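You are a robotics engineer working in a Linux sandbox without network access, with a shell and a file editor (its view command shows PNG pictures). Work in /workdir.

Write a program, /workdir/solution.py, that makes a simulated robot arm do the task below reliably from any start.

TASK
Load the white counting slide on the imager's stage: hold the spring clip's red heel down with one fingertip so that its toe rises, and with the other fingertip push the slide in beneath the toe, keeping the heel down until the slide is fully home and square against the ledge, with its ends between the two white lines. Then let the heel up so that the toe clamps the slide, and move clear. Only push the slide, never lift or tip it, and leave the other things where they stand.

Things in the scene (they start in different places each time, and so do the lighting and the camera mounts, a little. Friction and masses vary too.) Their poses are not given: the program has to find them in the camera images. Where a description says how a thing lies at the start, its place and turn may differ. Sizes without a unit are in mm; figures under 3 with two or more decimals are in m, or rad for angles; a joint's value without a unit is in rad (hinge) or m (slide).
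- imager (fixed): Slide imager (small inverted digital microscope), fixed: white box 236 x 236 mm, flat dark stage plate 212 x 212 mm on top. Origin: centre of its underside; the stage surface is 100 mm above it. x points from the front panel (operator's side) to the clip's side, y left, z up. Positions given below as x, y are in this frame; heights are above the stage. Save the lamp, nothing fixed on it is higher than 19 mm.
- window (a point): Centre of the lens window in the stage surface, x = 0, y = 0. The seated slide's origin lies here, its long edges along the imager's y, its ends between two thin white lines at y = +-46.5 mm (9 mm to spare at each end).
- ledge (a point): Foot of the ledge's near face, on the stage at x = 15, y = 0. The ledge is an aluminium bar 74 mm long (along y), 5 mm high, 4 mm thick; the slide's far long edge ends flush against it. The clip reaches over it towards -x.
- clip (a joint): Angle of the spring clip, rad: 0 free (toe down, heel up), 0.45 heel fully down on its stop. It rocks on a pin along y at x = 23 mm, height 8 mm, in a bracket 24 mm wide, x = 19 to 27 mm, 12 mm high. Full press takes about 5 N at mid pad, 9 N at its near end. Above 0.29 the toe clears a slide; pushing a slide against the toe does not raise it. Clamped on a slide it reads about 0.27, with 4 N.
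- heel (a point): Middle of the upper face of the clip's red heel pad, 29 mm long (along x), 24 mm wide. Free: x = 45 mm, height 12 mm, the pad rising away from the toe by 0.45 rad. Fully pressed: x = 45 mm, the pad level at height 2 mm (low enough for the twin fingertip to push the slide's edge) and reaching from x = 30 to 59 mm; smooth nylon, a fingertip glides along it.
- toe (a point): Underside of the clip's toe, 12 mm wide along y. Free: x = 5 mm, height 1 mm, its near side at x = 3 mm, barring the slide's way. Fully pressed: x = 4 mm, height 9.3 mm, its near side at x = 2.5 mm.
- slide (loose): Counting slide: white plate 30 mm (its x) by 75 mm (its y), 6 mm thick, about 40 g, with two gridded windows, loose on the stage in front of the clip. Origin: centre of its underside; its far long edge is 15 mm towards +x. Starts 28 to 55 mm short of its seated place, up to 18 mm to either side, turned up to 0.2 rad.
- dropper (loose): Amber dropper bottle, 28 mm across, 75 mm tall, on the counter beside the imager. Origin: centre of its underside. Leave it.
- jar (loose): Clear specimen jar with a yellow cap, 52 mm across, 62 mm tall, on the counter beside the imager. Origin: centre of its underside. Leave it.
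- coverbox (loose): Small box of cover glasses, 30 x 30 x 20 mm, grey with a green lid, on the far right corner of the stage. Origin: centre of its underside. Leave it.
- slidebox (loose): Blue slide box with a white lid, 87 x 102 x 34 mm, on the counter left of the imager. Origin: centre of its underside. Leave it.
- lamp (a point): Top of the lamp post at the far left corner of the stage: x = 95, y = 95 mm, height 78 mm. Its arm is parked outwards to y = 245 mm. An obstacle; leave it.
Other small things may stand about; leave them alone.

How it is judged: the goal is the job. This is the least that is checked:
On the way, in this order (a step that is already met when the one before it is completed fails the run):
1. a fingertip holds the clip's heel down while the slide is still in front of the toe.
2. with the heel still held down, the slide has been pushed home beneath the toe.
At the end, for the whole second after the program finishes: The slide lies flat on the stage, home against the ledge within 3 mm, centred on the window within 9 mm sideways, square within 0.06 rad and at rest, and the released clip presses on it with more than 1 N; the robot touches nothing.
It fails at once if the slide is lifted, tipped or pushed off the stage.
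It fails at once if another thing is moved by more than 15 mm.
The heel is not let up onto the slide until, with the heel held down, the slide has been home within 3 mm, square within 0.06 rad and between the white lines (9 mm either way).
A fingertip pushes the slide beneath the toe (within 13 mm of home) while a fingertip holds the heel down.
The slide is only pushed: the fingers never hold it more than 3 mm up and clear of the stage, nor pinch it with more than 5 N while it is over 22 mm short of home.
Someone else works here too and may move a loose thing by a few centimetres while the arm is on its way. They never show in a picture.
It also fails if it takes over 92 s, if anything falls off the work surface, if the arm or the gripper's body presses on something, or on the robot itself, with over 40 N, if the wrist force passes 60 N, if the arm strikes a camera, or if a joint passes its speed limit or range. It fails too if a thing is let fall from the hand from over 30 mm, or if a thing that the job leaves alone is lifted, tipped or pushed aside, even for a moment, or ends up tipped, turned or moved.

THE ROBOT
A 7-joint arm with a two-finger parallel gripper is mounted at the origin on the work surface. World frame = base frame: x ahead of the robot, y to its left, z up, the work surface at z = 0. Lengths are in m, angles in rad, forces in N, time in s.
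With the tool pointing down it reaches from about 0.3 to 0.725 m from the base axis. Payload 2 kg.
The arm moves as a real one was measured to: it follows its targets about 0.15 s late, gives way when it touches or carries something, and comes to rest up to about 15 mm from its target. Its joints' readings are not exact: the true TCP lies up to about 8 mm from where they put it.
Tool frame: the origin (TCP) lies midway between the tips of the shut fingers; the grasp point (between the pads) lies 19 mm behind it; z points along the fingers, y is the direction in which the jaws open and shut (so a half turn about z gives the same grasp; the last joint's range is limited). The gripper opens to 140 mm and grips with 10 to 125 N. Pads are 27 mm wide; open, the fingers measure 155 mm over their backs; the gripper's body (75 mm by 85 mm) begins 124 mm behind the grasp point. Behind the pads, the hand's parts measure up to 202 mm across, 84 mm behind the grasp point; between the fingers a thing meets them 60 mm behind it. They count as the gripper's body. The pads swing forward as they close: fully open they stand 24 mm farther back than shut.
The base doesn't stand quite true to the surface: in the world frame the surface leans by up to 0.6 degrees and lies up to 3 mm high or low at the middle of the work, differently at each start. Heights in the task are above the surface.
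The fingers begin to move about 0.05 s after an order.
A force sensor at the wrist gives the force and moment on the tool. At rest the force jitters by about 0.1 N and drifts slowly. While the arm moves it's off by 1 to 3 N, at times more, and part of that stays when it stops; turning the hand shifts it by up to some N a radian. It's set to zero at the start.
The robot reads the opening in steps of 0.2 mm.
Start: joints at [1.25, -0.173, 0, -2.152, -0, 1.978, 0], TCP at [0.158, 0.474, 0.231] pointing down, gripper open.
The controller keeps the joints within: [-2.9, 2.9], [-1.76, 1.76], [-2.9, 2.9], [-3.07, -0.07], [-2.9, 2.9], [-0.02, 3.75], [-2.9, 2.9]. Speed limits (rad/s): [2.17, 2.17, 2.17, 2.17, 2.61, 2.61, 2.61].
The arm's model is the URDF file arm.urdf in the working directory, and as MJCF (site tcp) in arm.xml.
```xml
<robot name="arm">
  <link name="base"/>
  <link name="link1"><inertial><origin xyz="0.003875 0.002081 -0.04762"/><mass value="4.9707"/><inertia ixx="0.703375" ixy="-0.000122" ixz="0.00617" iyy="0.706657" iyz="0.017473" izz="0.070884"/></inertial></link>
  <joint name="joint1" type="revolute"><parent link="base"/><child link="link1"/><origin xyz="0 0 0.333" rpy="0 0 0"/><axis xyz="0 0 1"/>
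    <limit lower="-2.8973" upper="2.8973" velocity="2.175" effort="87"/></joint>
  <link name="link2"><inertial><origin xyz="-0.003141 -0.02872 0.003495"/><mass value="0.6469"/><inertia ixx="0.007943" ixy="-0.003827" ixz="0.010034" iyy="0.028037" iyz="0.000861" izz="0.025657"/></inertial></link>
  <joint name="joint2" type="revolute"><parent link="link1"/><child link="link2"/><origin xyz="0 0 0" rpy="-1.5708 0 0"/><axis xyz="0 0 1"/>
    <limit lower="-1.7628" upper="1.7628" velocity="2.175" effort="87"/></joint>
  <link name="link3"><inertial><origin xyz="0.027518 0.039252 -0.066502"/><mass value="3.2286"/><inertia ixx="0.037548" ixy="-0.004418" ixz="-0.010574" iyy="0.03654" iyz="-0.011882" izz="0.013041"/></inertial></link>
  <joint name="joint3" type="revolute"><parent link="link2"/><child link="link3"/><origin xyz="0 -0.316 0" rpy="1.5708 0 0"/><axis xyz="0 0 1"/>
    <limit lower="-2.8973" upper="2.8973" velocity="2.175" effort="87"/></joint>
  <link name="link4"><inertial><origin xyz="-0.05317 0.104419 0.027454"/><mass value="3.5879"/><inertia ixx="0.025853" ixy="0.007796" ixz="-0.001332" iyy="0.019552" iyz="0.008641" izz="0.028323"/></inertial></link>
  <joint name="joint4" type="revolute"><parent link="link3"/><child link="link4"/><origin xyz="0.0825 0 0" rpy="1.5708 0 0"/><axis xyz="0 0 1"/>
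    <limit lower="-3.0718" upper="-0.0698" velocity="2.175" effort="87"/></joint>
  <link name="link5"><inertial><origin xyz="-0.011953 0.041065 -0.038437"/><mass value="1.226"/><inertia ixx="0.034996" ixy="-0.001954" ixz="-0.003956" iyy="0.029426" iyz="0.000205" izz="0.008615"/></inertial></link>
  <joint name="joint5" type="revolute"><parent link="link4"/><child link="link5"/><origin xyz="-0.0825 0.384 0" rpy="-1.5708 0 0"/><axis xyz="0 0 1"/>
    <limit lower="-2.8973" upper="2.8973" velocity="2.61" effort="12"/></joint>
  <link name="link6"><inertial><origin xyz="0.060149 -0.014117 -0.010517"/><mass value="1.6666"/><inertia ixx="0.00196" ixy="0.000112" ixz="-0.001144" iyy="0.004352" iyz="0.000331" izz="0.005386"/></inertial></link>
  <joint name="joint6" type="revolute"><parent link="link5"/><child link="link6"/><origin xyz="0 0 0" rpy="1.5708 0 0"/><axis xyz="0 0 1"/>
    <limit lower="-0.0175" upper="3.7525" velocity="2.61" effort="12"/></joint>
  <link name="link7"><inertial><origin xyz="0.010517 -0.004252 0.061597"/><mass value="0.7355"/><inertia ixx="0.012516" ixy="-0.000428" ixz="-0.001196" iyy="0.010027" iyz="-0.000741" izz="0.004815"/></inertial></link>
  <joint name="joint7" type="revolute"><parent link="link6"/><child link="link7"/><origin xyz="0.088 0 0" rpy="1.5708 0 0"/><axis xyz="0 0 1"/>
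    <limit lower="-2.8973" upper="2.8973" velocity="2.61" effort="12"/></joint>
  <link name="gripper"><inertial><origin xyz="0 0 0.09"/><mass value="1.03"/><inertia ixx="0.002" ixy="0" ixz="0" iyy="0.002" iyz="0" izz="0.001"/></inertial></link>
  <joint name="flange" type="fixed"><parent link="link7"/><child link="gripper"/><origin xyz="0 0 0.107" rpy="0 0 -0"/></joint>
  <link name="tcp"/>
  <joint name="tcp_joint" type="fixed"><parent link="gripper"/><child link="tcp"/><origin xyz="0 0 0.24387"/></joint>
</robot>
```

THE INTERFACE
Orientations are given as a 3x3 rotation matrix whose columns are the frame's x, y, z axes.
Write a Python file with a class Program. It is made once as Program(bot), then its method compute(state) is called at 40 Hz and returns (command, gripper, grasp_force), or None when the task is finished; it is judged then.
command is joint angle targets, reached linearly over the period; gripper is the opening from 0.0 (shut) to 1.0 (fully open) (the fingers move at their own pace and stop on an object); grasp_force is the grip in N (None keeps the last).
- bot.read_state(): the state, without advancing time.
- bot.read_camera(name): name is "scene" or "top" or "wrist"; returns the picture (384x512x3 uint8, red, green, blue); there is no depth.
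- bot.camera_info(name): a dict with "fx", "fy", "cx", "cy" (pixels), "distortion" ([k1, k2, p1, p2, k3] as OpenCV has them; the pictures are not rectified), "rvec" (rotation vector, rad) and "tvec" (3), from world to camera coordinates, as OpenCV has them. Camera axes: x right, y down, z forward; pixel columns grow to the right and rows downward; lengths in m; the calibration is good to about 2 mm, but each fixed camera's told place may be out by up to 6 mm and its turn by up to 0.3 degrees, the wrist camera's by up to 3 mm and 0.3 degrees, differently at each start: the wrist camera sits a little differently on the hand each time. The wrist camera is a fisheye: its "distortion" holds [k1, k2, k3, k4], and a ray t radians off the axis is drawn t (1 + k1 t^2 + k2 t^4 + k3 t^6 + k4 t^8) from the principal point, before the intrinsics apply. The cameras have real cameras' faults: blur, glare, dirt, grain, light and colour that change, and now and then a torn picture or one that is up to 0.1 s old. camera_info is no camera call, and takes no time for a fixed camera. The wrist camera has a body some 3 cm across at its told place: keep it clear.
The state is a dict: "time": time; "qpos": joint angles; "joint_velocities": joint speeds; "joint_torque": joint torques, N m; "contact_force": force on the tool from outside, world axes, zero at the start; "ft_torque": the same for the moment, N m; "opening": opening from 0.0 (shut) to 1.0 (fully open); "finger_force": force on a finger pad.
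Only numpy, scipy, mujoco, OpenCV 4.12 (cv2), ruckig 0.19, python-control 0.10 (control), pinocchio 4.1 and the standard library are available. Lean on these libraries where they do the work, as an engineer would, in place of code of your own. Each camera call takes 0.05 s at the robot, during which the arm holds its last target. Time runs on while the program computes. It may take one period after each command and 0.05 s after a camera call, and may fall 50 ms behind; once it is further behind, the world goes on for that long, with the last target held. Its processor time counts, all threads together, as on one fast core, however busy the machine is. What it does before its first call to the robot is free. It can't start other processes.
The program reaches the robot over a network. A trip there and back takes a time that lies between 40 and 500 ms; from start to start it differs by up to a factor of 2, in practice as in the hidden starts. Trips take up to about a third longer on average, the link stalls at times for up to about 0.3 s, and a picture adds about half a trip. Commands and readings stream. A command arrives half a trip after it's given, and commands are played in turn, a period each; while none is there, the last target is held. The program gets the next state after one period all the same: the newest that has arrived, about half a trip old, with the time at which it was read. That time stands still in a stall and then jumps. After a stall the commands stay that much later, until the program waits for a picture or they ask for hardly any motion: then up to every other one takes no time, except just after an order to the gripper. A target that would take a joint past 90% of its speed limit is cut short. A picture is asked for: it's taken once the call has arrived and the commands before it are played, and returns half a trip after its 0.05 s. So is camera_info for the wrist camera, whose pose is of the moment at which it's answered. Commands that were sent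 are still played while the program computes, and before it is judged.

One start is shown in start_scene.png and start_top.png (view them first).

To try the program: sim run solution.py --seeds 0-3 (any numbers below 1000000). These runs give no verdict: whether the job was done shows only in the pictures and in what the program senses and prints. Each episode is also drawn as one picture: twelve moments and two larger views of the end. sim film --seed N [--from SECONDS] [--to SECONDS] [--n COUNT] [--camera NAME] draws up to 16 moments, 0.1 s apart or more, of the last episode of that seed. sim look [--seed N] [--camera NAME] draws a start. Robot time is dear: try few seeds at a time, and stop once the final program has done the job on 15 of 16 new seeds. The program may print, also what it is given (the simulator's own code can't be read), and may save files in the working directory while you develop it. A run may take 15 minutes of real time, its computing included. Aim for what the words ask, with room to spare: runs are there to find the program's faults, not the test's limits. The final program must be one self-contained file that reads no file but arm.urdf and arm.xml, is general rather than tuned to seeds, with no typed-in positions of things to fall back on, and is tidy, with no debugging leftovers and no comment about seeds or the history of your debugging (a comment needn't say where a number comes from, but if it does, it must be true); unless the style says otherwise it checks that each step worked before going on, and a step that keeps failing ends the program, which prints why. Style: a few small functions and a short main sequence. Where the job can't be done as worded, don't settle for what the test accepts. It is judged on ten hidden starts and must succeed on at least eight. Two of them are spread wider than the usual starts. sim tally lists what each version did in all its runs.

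View /workdir/start_scene.png

View /workdir/start_top.png

```bash
cd /workdir; ls -la; cat arm.xml; sim --help; sim run --help; sim look --help; sim film --help; nproc
```

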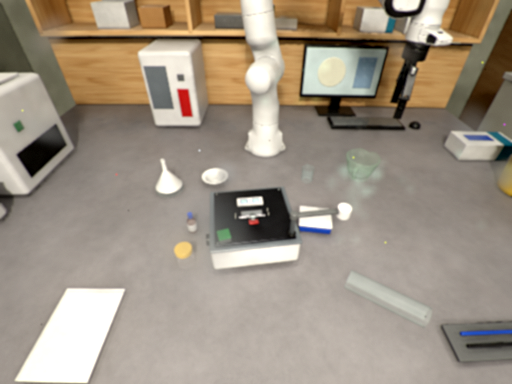

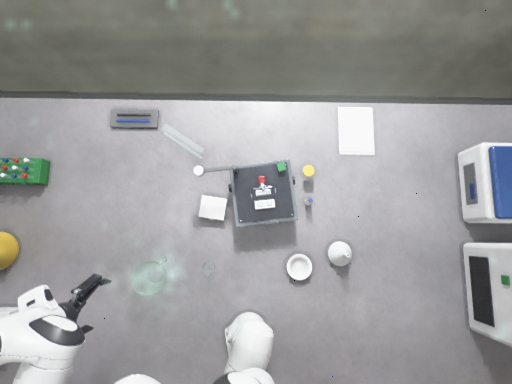

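```text
total 464
drwxr-xr-x  3 agent agent   4096 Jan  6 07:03 .
drwxr-xr-x 23 root  root    4096 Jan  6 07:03 ..
-rw-r--r--  1 agent agent   3564 Jan  1  1970 arm.urdf
-rw-r--r--  1 agent agent   2536 Jan  1  1970 arm.xml
drwxr-xr-x  2 agent agent   4096 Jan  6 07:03 pics
-rw-r--r--  1 agent agent 233867 Jan  1  1970 start_scene.png
-rw-r--r--  1 agent agent 213026 Jan  1  1970 start_top.png
<mujoco model="arm">
  <compiler angle="radian" eulerseq="XYZ"/>
  <worldbody>
    <body name="link1" pos="0 0 0.333" euler="0 0 0">
      <joint name="joint1" axis="0 0 1" range="-2.8973 2.8973" armature="0.178"/>
      <inertial pos="0.003875 0.002081 -0.04762" mass="4.9707" fullinertia="0.703375 0.706657 0.070884 -0.000122 0.00617 0.017473"/>
      <body name="link2" pos="0 0 0" euler="-1.5708 0 0">
        <joint name="joint2" axis="0 0 1" range="-1.7628 1.7628" armature="0.224"/>
        <inertial pos="-0.003141 -0.02872 0.003495" mass="0.6469" fullinertia="0.007943 0.028037 0.025657 -0.003827 0.010034 0.000861"/>
        <body name="link3" pos="0 -0.316 0" euler="1.5708 0 0">
          <joint name="joint3" axis="0 0 1" range="-2.8973 2.8973" armature="0.163"/>
          <inertial pos="0.027518 0.039252 -0.066502" mass="3.2286" fullinertia="0.037548 0.03654 0.013041 -0.004418 -0.010574 -0.011882"/>
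          <body name="link4" pos="0.0825 0 0" euler="1.5708 0 0">
            <joint name="joint4" axis="0 0 1" range="-3.0718 -0.0698" armature="0.0147"/>
            <inertial pos="-0.05317 0.104419 0.027454" mass="3.5879" fullinertia="0.025853 0.019552 0.028323 0.007796 -0.001332 0.008641"/>
            <body name="link5" pos="-0.0825 0.384 0" euler="-1.5708 0 0">
              <joint name="joint5" axis="0 0 1" range="-2.8973 2.8973" armature="0.0793"/>
              <inertial pos="-0.011953 0.041065 -0.038437" mass="1.226" fullinertia="0.034996 0.029426 0.008615 -0.001954 -0.003956 0.000205"/>
              <body name="link6" pos="0 0 0" euler="1.5708 0 0">
                <joint name="joint6" axis="0 0 1" range="-0.0175 3.7525" armature="0.0414"/>
                <inertial pos="0.060149 -0.014117 -0.010517" mass="1.6666" fullinertia="0.00196 0.004352 0.005386 0.000112 -0.001144 0.000331"/>
                <body name="link7" pos="0.088 0 0" euler="1.5708 0 0">
                  <joint name="joint7" axis="0 0 1" range="-2.8973 2.8973" armature="0.0268"/>
                  <inertial pos="0.010517 -0.004252 0.061597" mass="0.7355" fullinertia="0.012516 0.010027 0.004815 -0.000428 -0.001196 -0.000741"/>
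                  <body name="gripper" pos="0 0 0.107" euler="0 0 -0">
                    <inertial pos="0 0 0.090" mass="1.03" diaginertia="0.002 0.002 0.001"/>
                    <site name="tcp" pos="0 0 0.24387"/>
                  </body>
                </body>
              </body>
            </body>
          </body>
        </body>
      </body>
    </body>
  </worldbody>
</mujoco>usage: sim [-h] {run,look,film,tally} ...

positional arguments:
  {run,look,film,tally}

options:
  -h, --help            show this help message and exit
usage: sim run [-h] [--seeds SEEDS] [--film] program

positional arguments:
  program

options:
  -h, --help     show this help message and exit
  --seeds SEEDS
  --film
usage: sim look [-h] [--seed SEED] [--camera CAMERA]

options:
  -h, --help       show this help message and exit
  --seed SEED
  --camera CAMERA
usage: sim film [-h] [--seed SEED] [--from START] [--to STOP] [--n N]
                [--camera CAMERA]

options:
  -h, --help       show this help message and exit
  --seed SEED
  --from START
  --to STOP
  --n N
  --camera CAMERA
4
```

```bash
cd /workdir; for s in 0 1 2; do sim look --seed $s; done; sim look --seed 0 --camera wrist; ls -la pics; sim tally; which python python3; python3 -c "import cv2,mujoco,pinocchio,ruckig;print('ok')"; python3 -c "import matplotlib"
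```

```text
picture: /workdir/pics/look_1.png
picture: /workdir/pics/look_2.png
picture: /workdir/pics/look_3.png
picture: /workdir/pics/look_4.png
total 1052
drwxr-xr-x 2 agent agent   4096 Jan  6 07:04 .
drwxr-xr-x 3 agent agent   4096 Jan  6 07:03 ..
-rw-r--r-- 1 agent agent 280194 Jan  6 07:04 look_1.png
-rw-r--r-- 1 agent agent 239782 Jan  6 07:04 look_2.png
-rw-r--r-- 1 agent agent 245325 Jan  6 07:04 look_3.png
-rw-r--r-- 1 agent agent 295198 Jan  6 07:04 look_4.png
no runs yet
/bin/python
/bin/python3
ok
```

View /workdir/pics/look_1.png

View /workdir/pics/look_2.png

View /workdir/pics/look_3.png

View /workdir/pics/look_4.png

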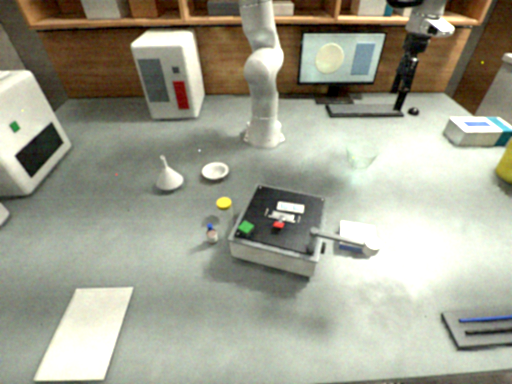

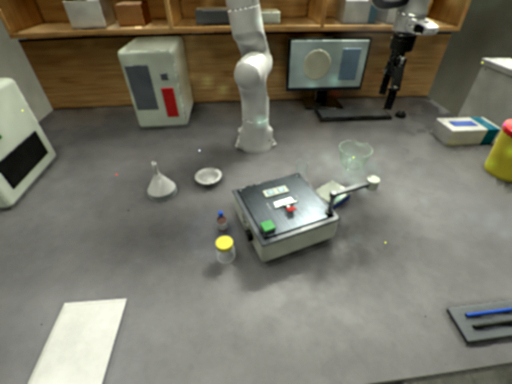

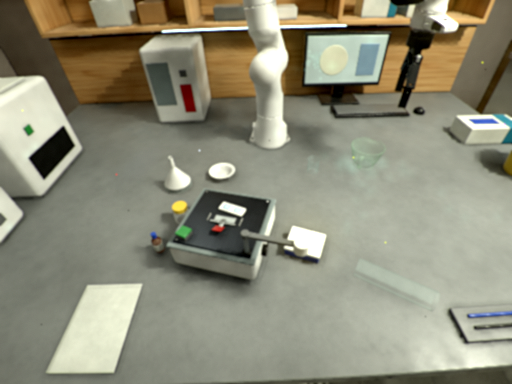

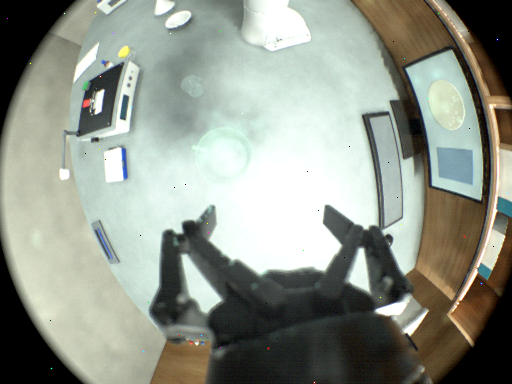

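```bash
mkdir -p /workdir/dev/data; cd /workdir; cat > dev/ex1.py <<'E'
import numpy as np, mujoco, cv2, pickle, time
from scipy.spatial.transform import Rotation as Rot
M=mujoco.MjModel.from_xml_path('arm.xml'); D=mujoco.MjData(M)
def fk(q):
    D.qpos[:]=q; mujoco.mj_kinematics(M,D); mujoco.mj_comPos(M,D)
    return D.site_xpos[0].copy(), D.site_xmat[0].reshape(3,3).copy()
def ik(p,R,q):
    q=q.copy()
    for _ in range(20):
        p0,R0=fk(q); e=np.r_[p-p0,Rot.from_matrix(R@R0.T).as_rotvec()]
        if np.abs(e).max()<1e-6: break
        J=np.zeros((6,7)); mujoco.mj_jacSite(M,D,J[:3],J[3:],0); J[:,2]=0
        q+=np.linalg.pinv(J)@e
    return q
def down(y): return np.array([[np.cos(y),np.sin(y),0],[np.sin(y),-np.cos(y),0],[0,0,-1]])
class Program:
    def __init__(s,bot):
        s.bot=bot; s.log=[]; s.pics=[]; s.g=1.; s.gen=s.main()
    def compute(s,st):
        s.st=st
        try: next(s.gen)
        except StopIteration:
            pickle.dump((s.log,s.pics),open('dev/data/ex1_%d.pkl'%(time.time()%1e5),'wb')); return None
        s.log.append((st,s.q.copy(),s.g)); return s.q,s.g,20
    def pic(s,n):
        im=s.bot.read_camera(n); s.pics.append((n,im,s.bot.camera_info(n),s.bot.read_state()))
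    def wait(s,T):
        for _ in range(int(T*40)): yield
    def move(s,p,y,T):
        q0=s.q.copy(); q1=ik(np.array(p),down(y),q0); n=int(T*40)
        for i in range(1,n+1):
            u=i/n; s.q=q0+(q1-q0)*u**3*(10-15*u+6*u*u); yield
    def main(s):
        s.q=np.array(s.st['qpos'])
        for n in('top','scene','wrist'): s.pic(n)
        y=np.pi/2
        yield from s.move([.5,0,.26],y,3); yield from s.wait(1.5); s.pic('wrist')
        yield from s.move([.5,0,.2],y,1); yield from s.wait(1.); s.pic('wrist')
        for g in(.8,.6,.4,0.):
            s.g=g; yield from s.wait(1.2); s.pic('wrist'); s.pic('scene')
        s.g=1.
        for d in([.02,0,0],[.02,.02,0],[.02,.02,.02],[0,0,0]):
            yield from s.move(np.array([.5,0,.2])+d,y,1.5); yield from s.wait(1.); s.pic('wrist')
E
sim run dev/ex1.py --seeds 0; ls dev/data
```

```text
seed 0: ran (27.76 s)
  peaks (forces smoothed over 0.04 s; joint_speed as a share of its limit): {'wrist_N': 0.79, 'joint_speed': 0.38}
seed 0 drawn, picture: /workdir/pics/film_1_0.png
1 run
ex1_19174.pkl
```

View /workdir/pics/film_1_0.png

```bash
cd /workdir; cat > dev/a1.py <<'E'
import sys; sys.path.insert(0,'dev')
from ex1 import *
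import glob, matplotlib; matplotlib.use('Agg'); import matplotlib.pyplot as plt
np.set_printoptions(precision=4,suppress=True,linewidth=160)
log,pics=pickle.load(open(glob.glob('dev/data/ex1*')[0],'rb'))
for n,im,ci,st in pics[:3]: print(n,ci)
print(log[100][0])
W=[]
for n,im,ci,st in pics:
    if n!='wrist':continue
    R=cv2.Rodrigues(np.array(ci['rvec']))[0]; c=-R.T@np.array(ci['tvec']); p,Rt=fk(st['qpos'])
    print(round(st['time'],2),round(st['opening'],3),p,Rt.T@(c-p),Rot.from_matrix(Rt.T@R.T).as_rotvec()); W.append(im)
cv2.imwrite('dev/w.png',np.vstack([np.hstack(W[1:4]),np.hstack(W[4:7])])[...,::-1])
cv2.imwrite('dev/w2.png',cv2.resize(W[2][40:300,90:420],None,fx=4,fy=4,interpolation=cv2.INTER_CUBIC)[...,::-1])
t=np.array([l[0]['time'] for l in log]); P=np.array([fk(l[0]['qpos'])[0] for l in log]); C=np.array([fk(l[1])[0] for l in log])
f,a=plt.subplots(6,1,figsize=(14,14))
for i in range(3): a[i].plot(t[130:],P[130:,i]*1e3,t[130:],C[130:,i]*1e3); a[i].grid()
a[3].plot(t,[l[0]['opening'] for l in log],t,[l[2] for l in log]); a[4].plot(t,[l[0]['contact_force'] for l in log]); a[5].plot(t[130:],[l[0]['qpos']-l[1] for l in log[130:]]);a[5].legend(range(1,8)); a[5].set_ylim(-.02,.02)
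plt.tight_layout();plt.savefig('dev/p.png',dpi=80)
E
python dev/a1.py
```

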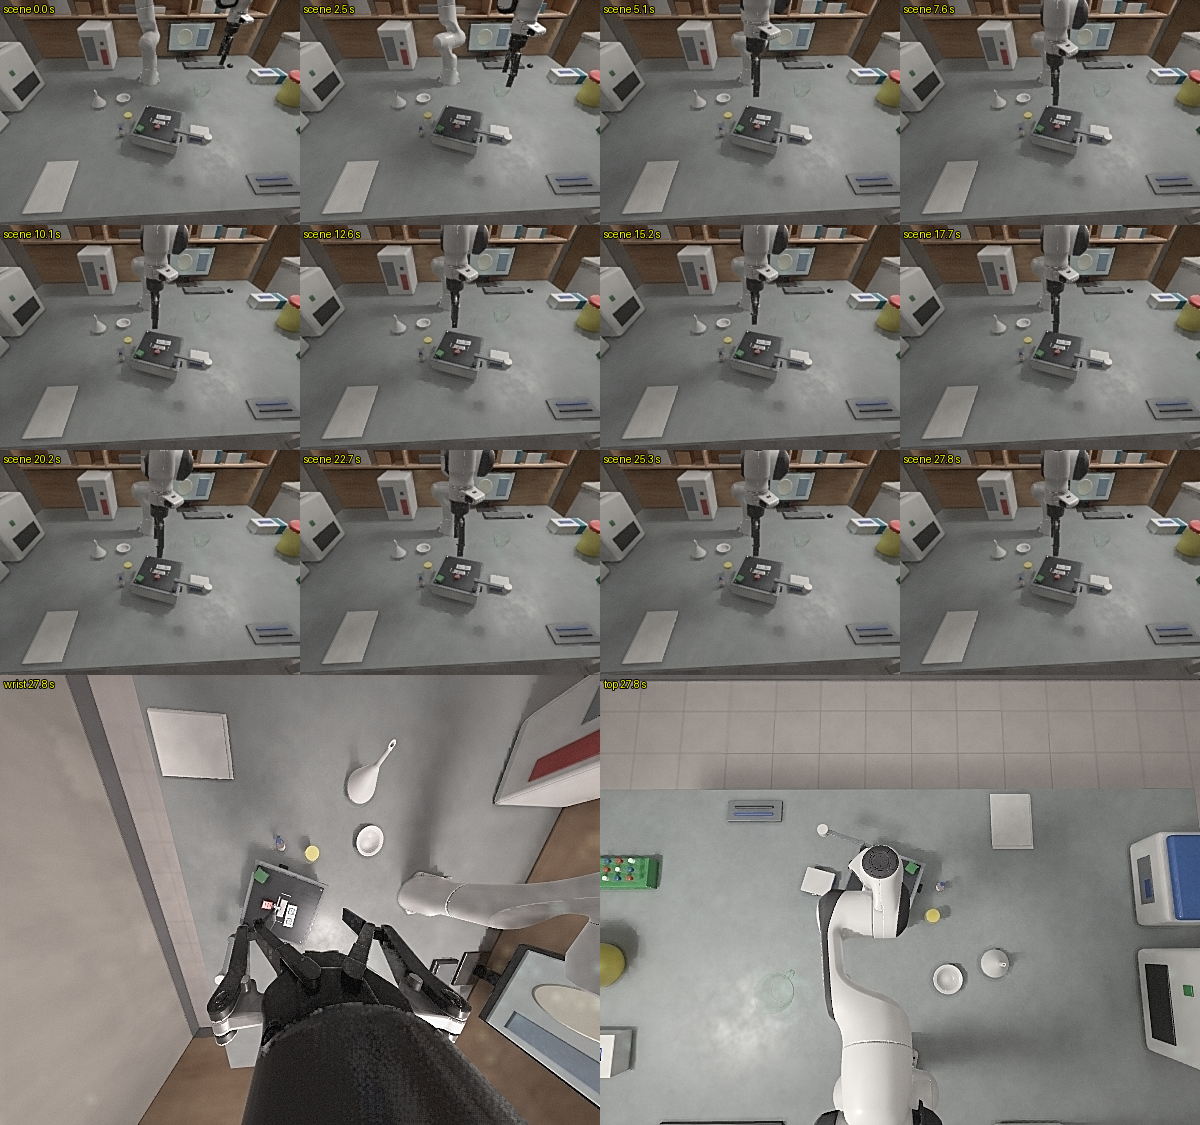

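```text
top {'fx': 305.52, 'fy': 305.52, 'cx': 260.46, 'cy': 193.34, 'distortion': array([0., 0., 0., 0., 0.]), 'rvec': array([ 2.1383, -2.1546,  0.1489]), 'tvec': array([-0.0295,  0.5268,  1.195 ])}
scene {'fx': 268.1142857142857, 'fy': 268.1142857142857, 'cx': 264.64285714285717, 'cy': 197.67142857142858, 'distortion': array([-0.0305,  0.    ,  0.    ,  0.    ,  0.    ]), 'rvec': array([ 1.7665,  1.6938, -0.7206]), 'tvec': array([-0.0057, -0.2552,  1.236 ])}
wrist {'fx': 170.4, 'fy': 170.48000000000002, 'cx': 255.5, 'cy': 191.5, 'distortion': array([-0.0129, -0.0052,  0.    ,  0.    ]), 'rvec': array([-0.4938, -3.0477, -0.3396]), 'tvec': array([ 0.018 , -0.516 ,  0.3498])}
{'time': 3.225, 'qpos': array([ 0.1581, -0.1745, -0.0277, -2.1043, -0.    ,  1.9404, -1.3718]), 'joint_velocities': array([-0.4473, -0.0061, -0.0002,  0.0235,  0.0002, -0.0321, -0.5856]), 'joint_torque': array([ -0.153 , -28.4617,   0.7728,  25.5172,   0.4189,   1.7259,  -0.3445]), 'contact_force': array([-0.0704, -2.0122,  0.4253]), 'ft_torque': array([-0.1287, -0.0338, -0.0015]), 'finger_force': 0.0, 'opening': 0.9999428571428571}
0.72 1.0 [0.1573 0.4735 0.2302] [-0.0731  0.0181 -0.2245] [-0.1759  0.1757 -1.5631]
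5.58 1.0 [0.5059 0.0018 0.2542] [-0.0731  0.0181 -0.2245] [-0.176   0.1757 -1.5631]
7.93 1.0 [0.4947 0.0017 0.1988] [-0.0731  0.0181 -0.2245] [-0.176   0.1757 -1.5632]
9.53 0.8 [0.4947 0.0017 0.1989] [-0.0731  0.0181 -0.2245] [-0.176   0.1757 -1.5631]
11.3 0.6 [0.4948 0.0017 0.1989] [-0.0731  0.0181 -0.2245] [-0.1759  0.1757 -1.5632]
13.06 0.4 [0.4948 0.0017 0.1989] [-0.0731  0.0181 -0.2245] [-0.1759  0.1757 -1.5632]
14.82 0.0 [0.4948 0.0017 0.1989] [-0.0731  0.0181 -0.2245] [-0.1759  0.1757 -1.5632]
17.88 1.0 [0.513  0.0015 0.1989] [-0.0731  0.0181 -0.2245] [-0.176   0.1757 -1.5631]
20.73 1.0 [0.513  0.0176 0.1989] [-0.0731  0.0181 -0.2245] [-0.1759  0.1757 -1.5632]
23.57 1.0 [0.5245 0.0179 0.2151] [-0.0731  0.0181 -0.2245] [-0.176   0.1757 -1.5632]
26.41 1.0 [0.4976 0.0024 0.1968] [-0.0731  0.0181 -0.2245] [-0.1759  0.1757 -1.5632]
```

View /workdir/dev/w.png

View /workdir/dev/w2.png

View /workdir/dev/p.png

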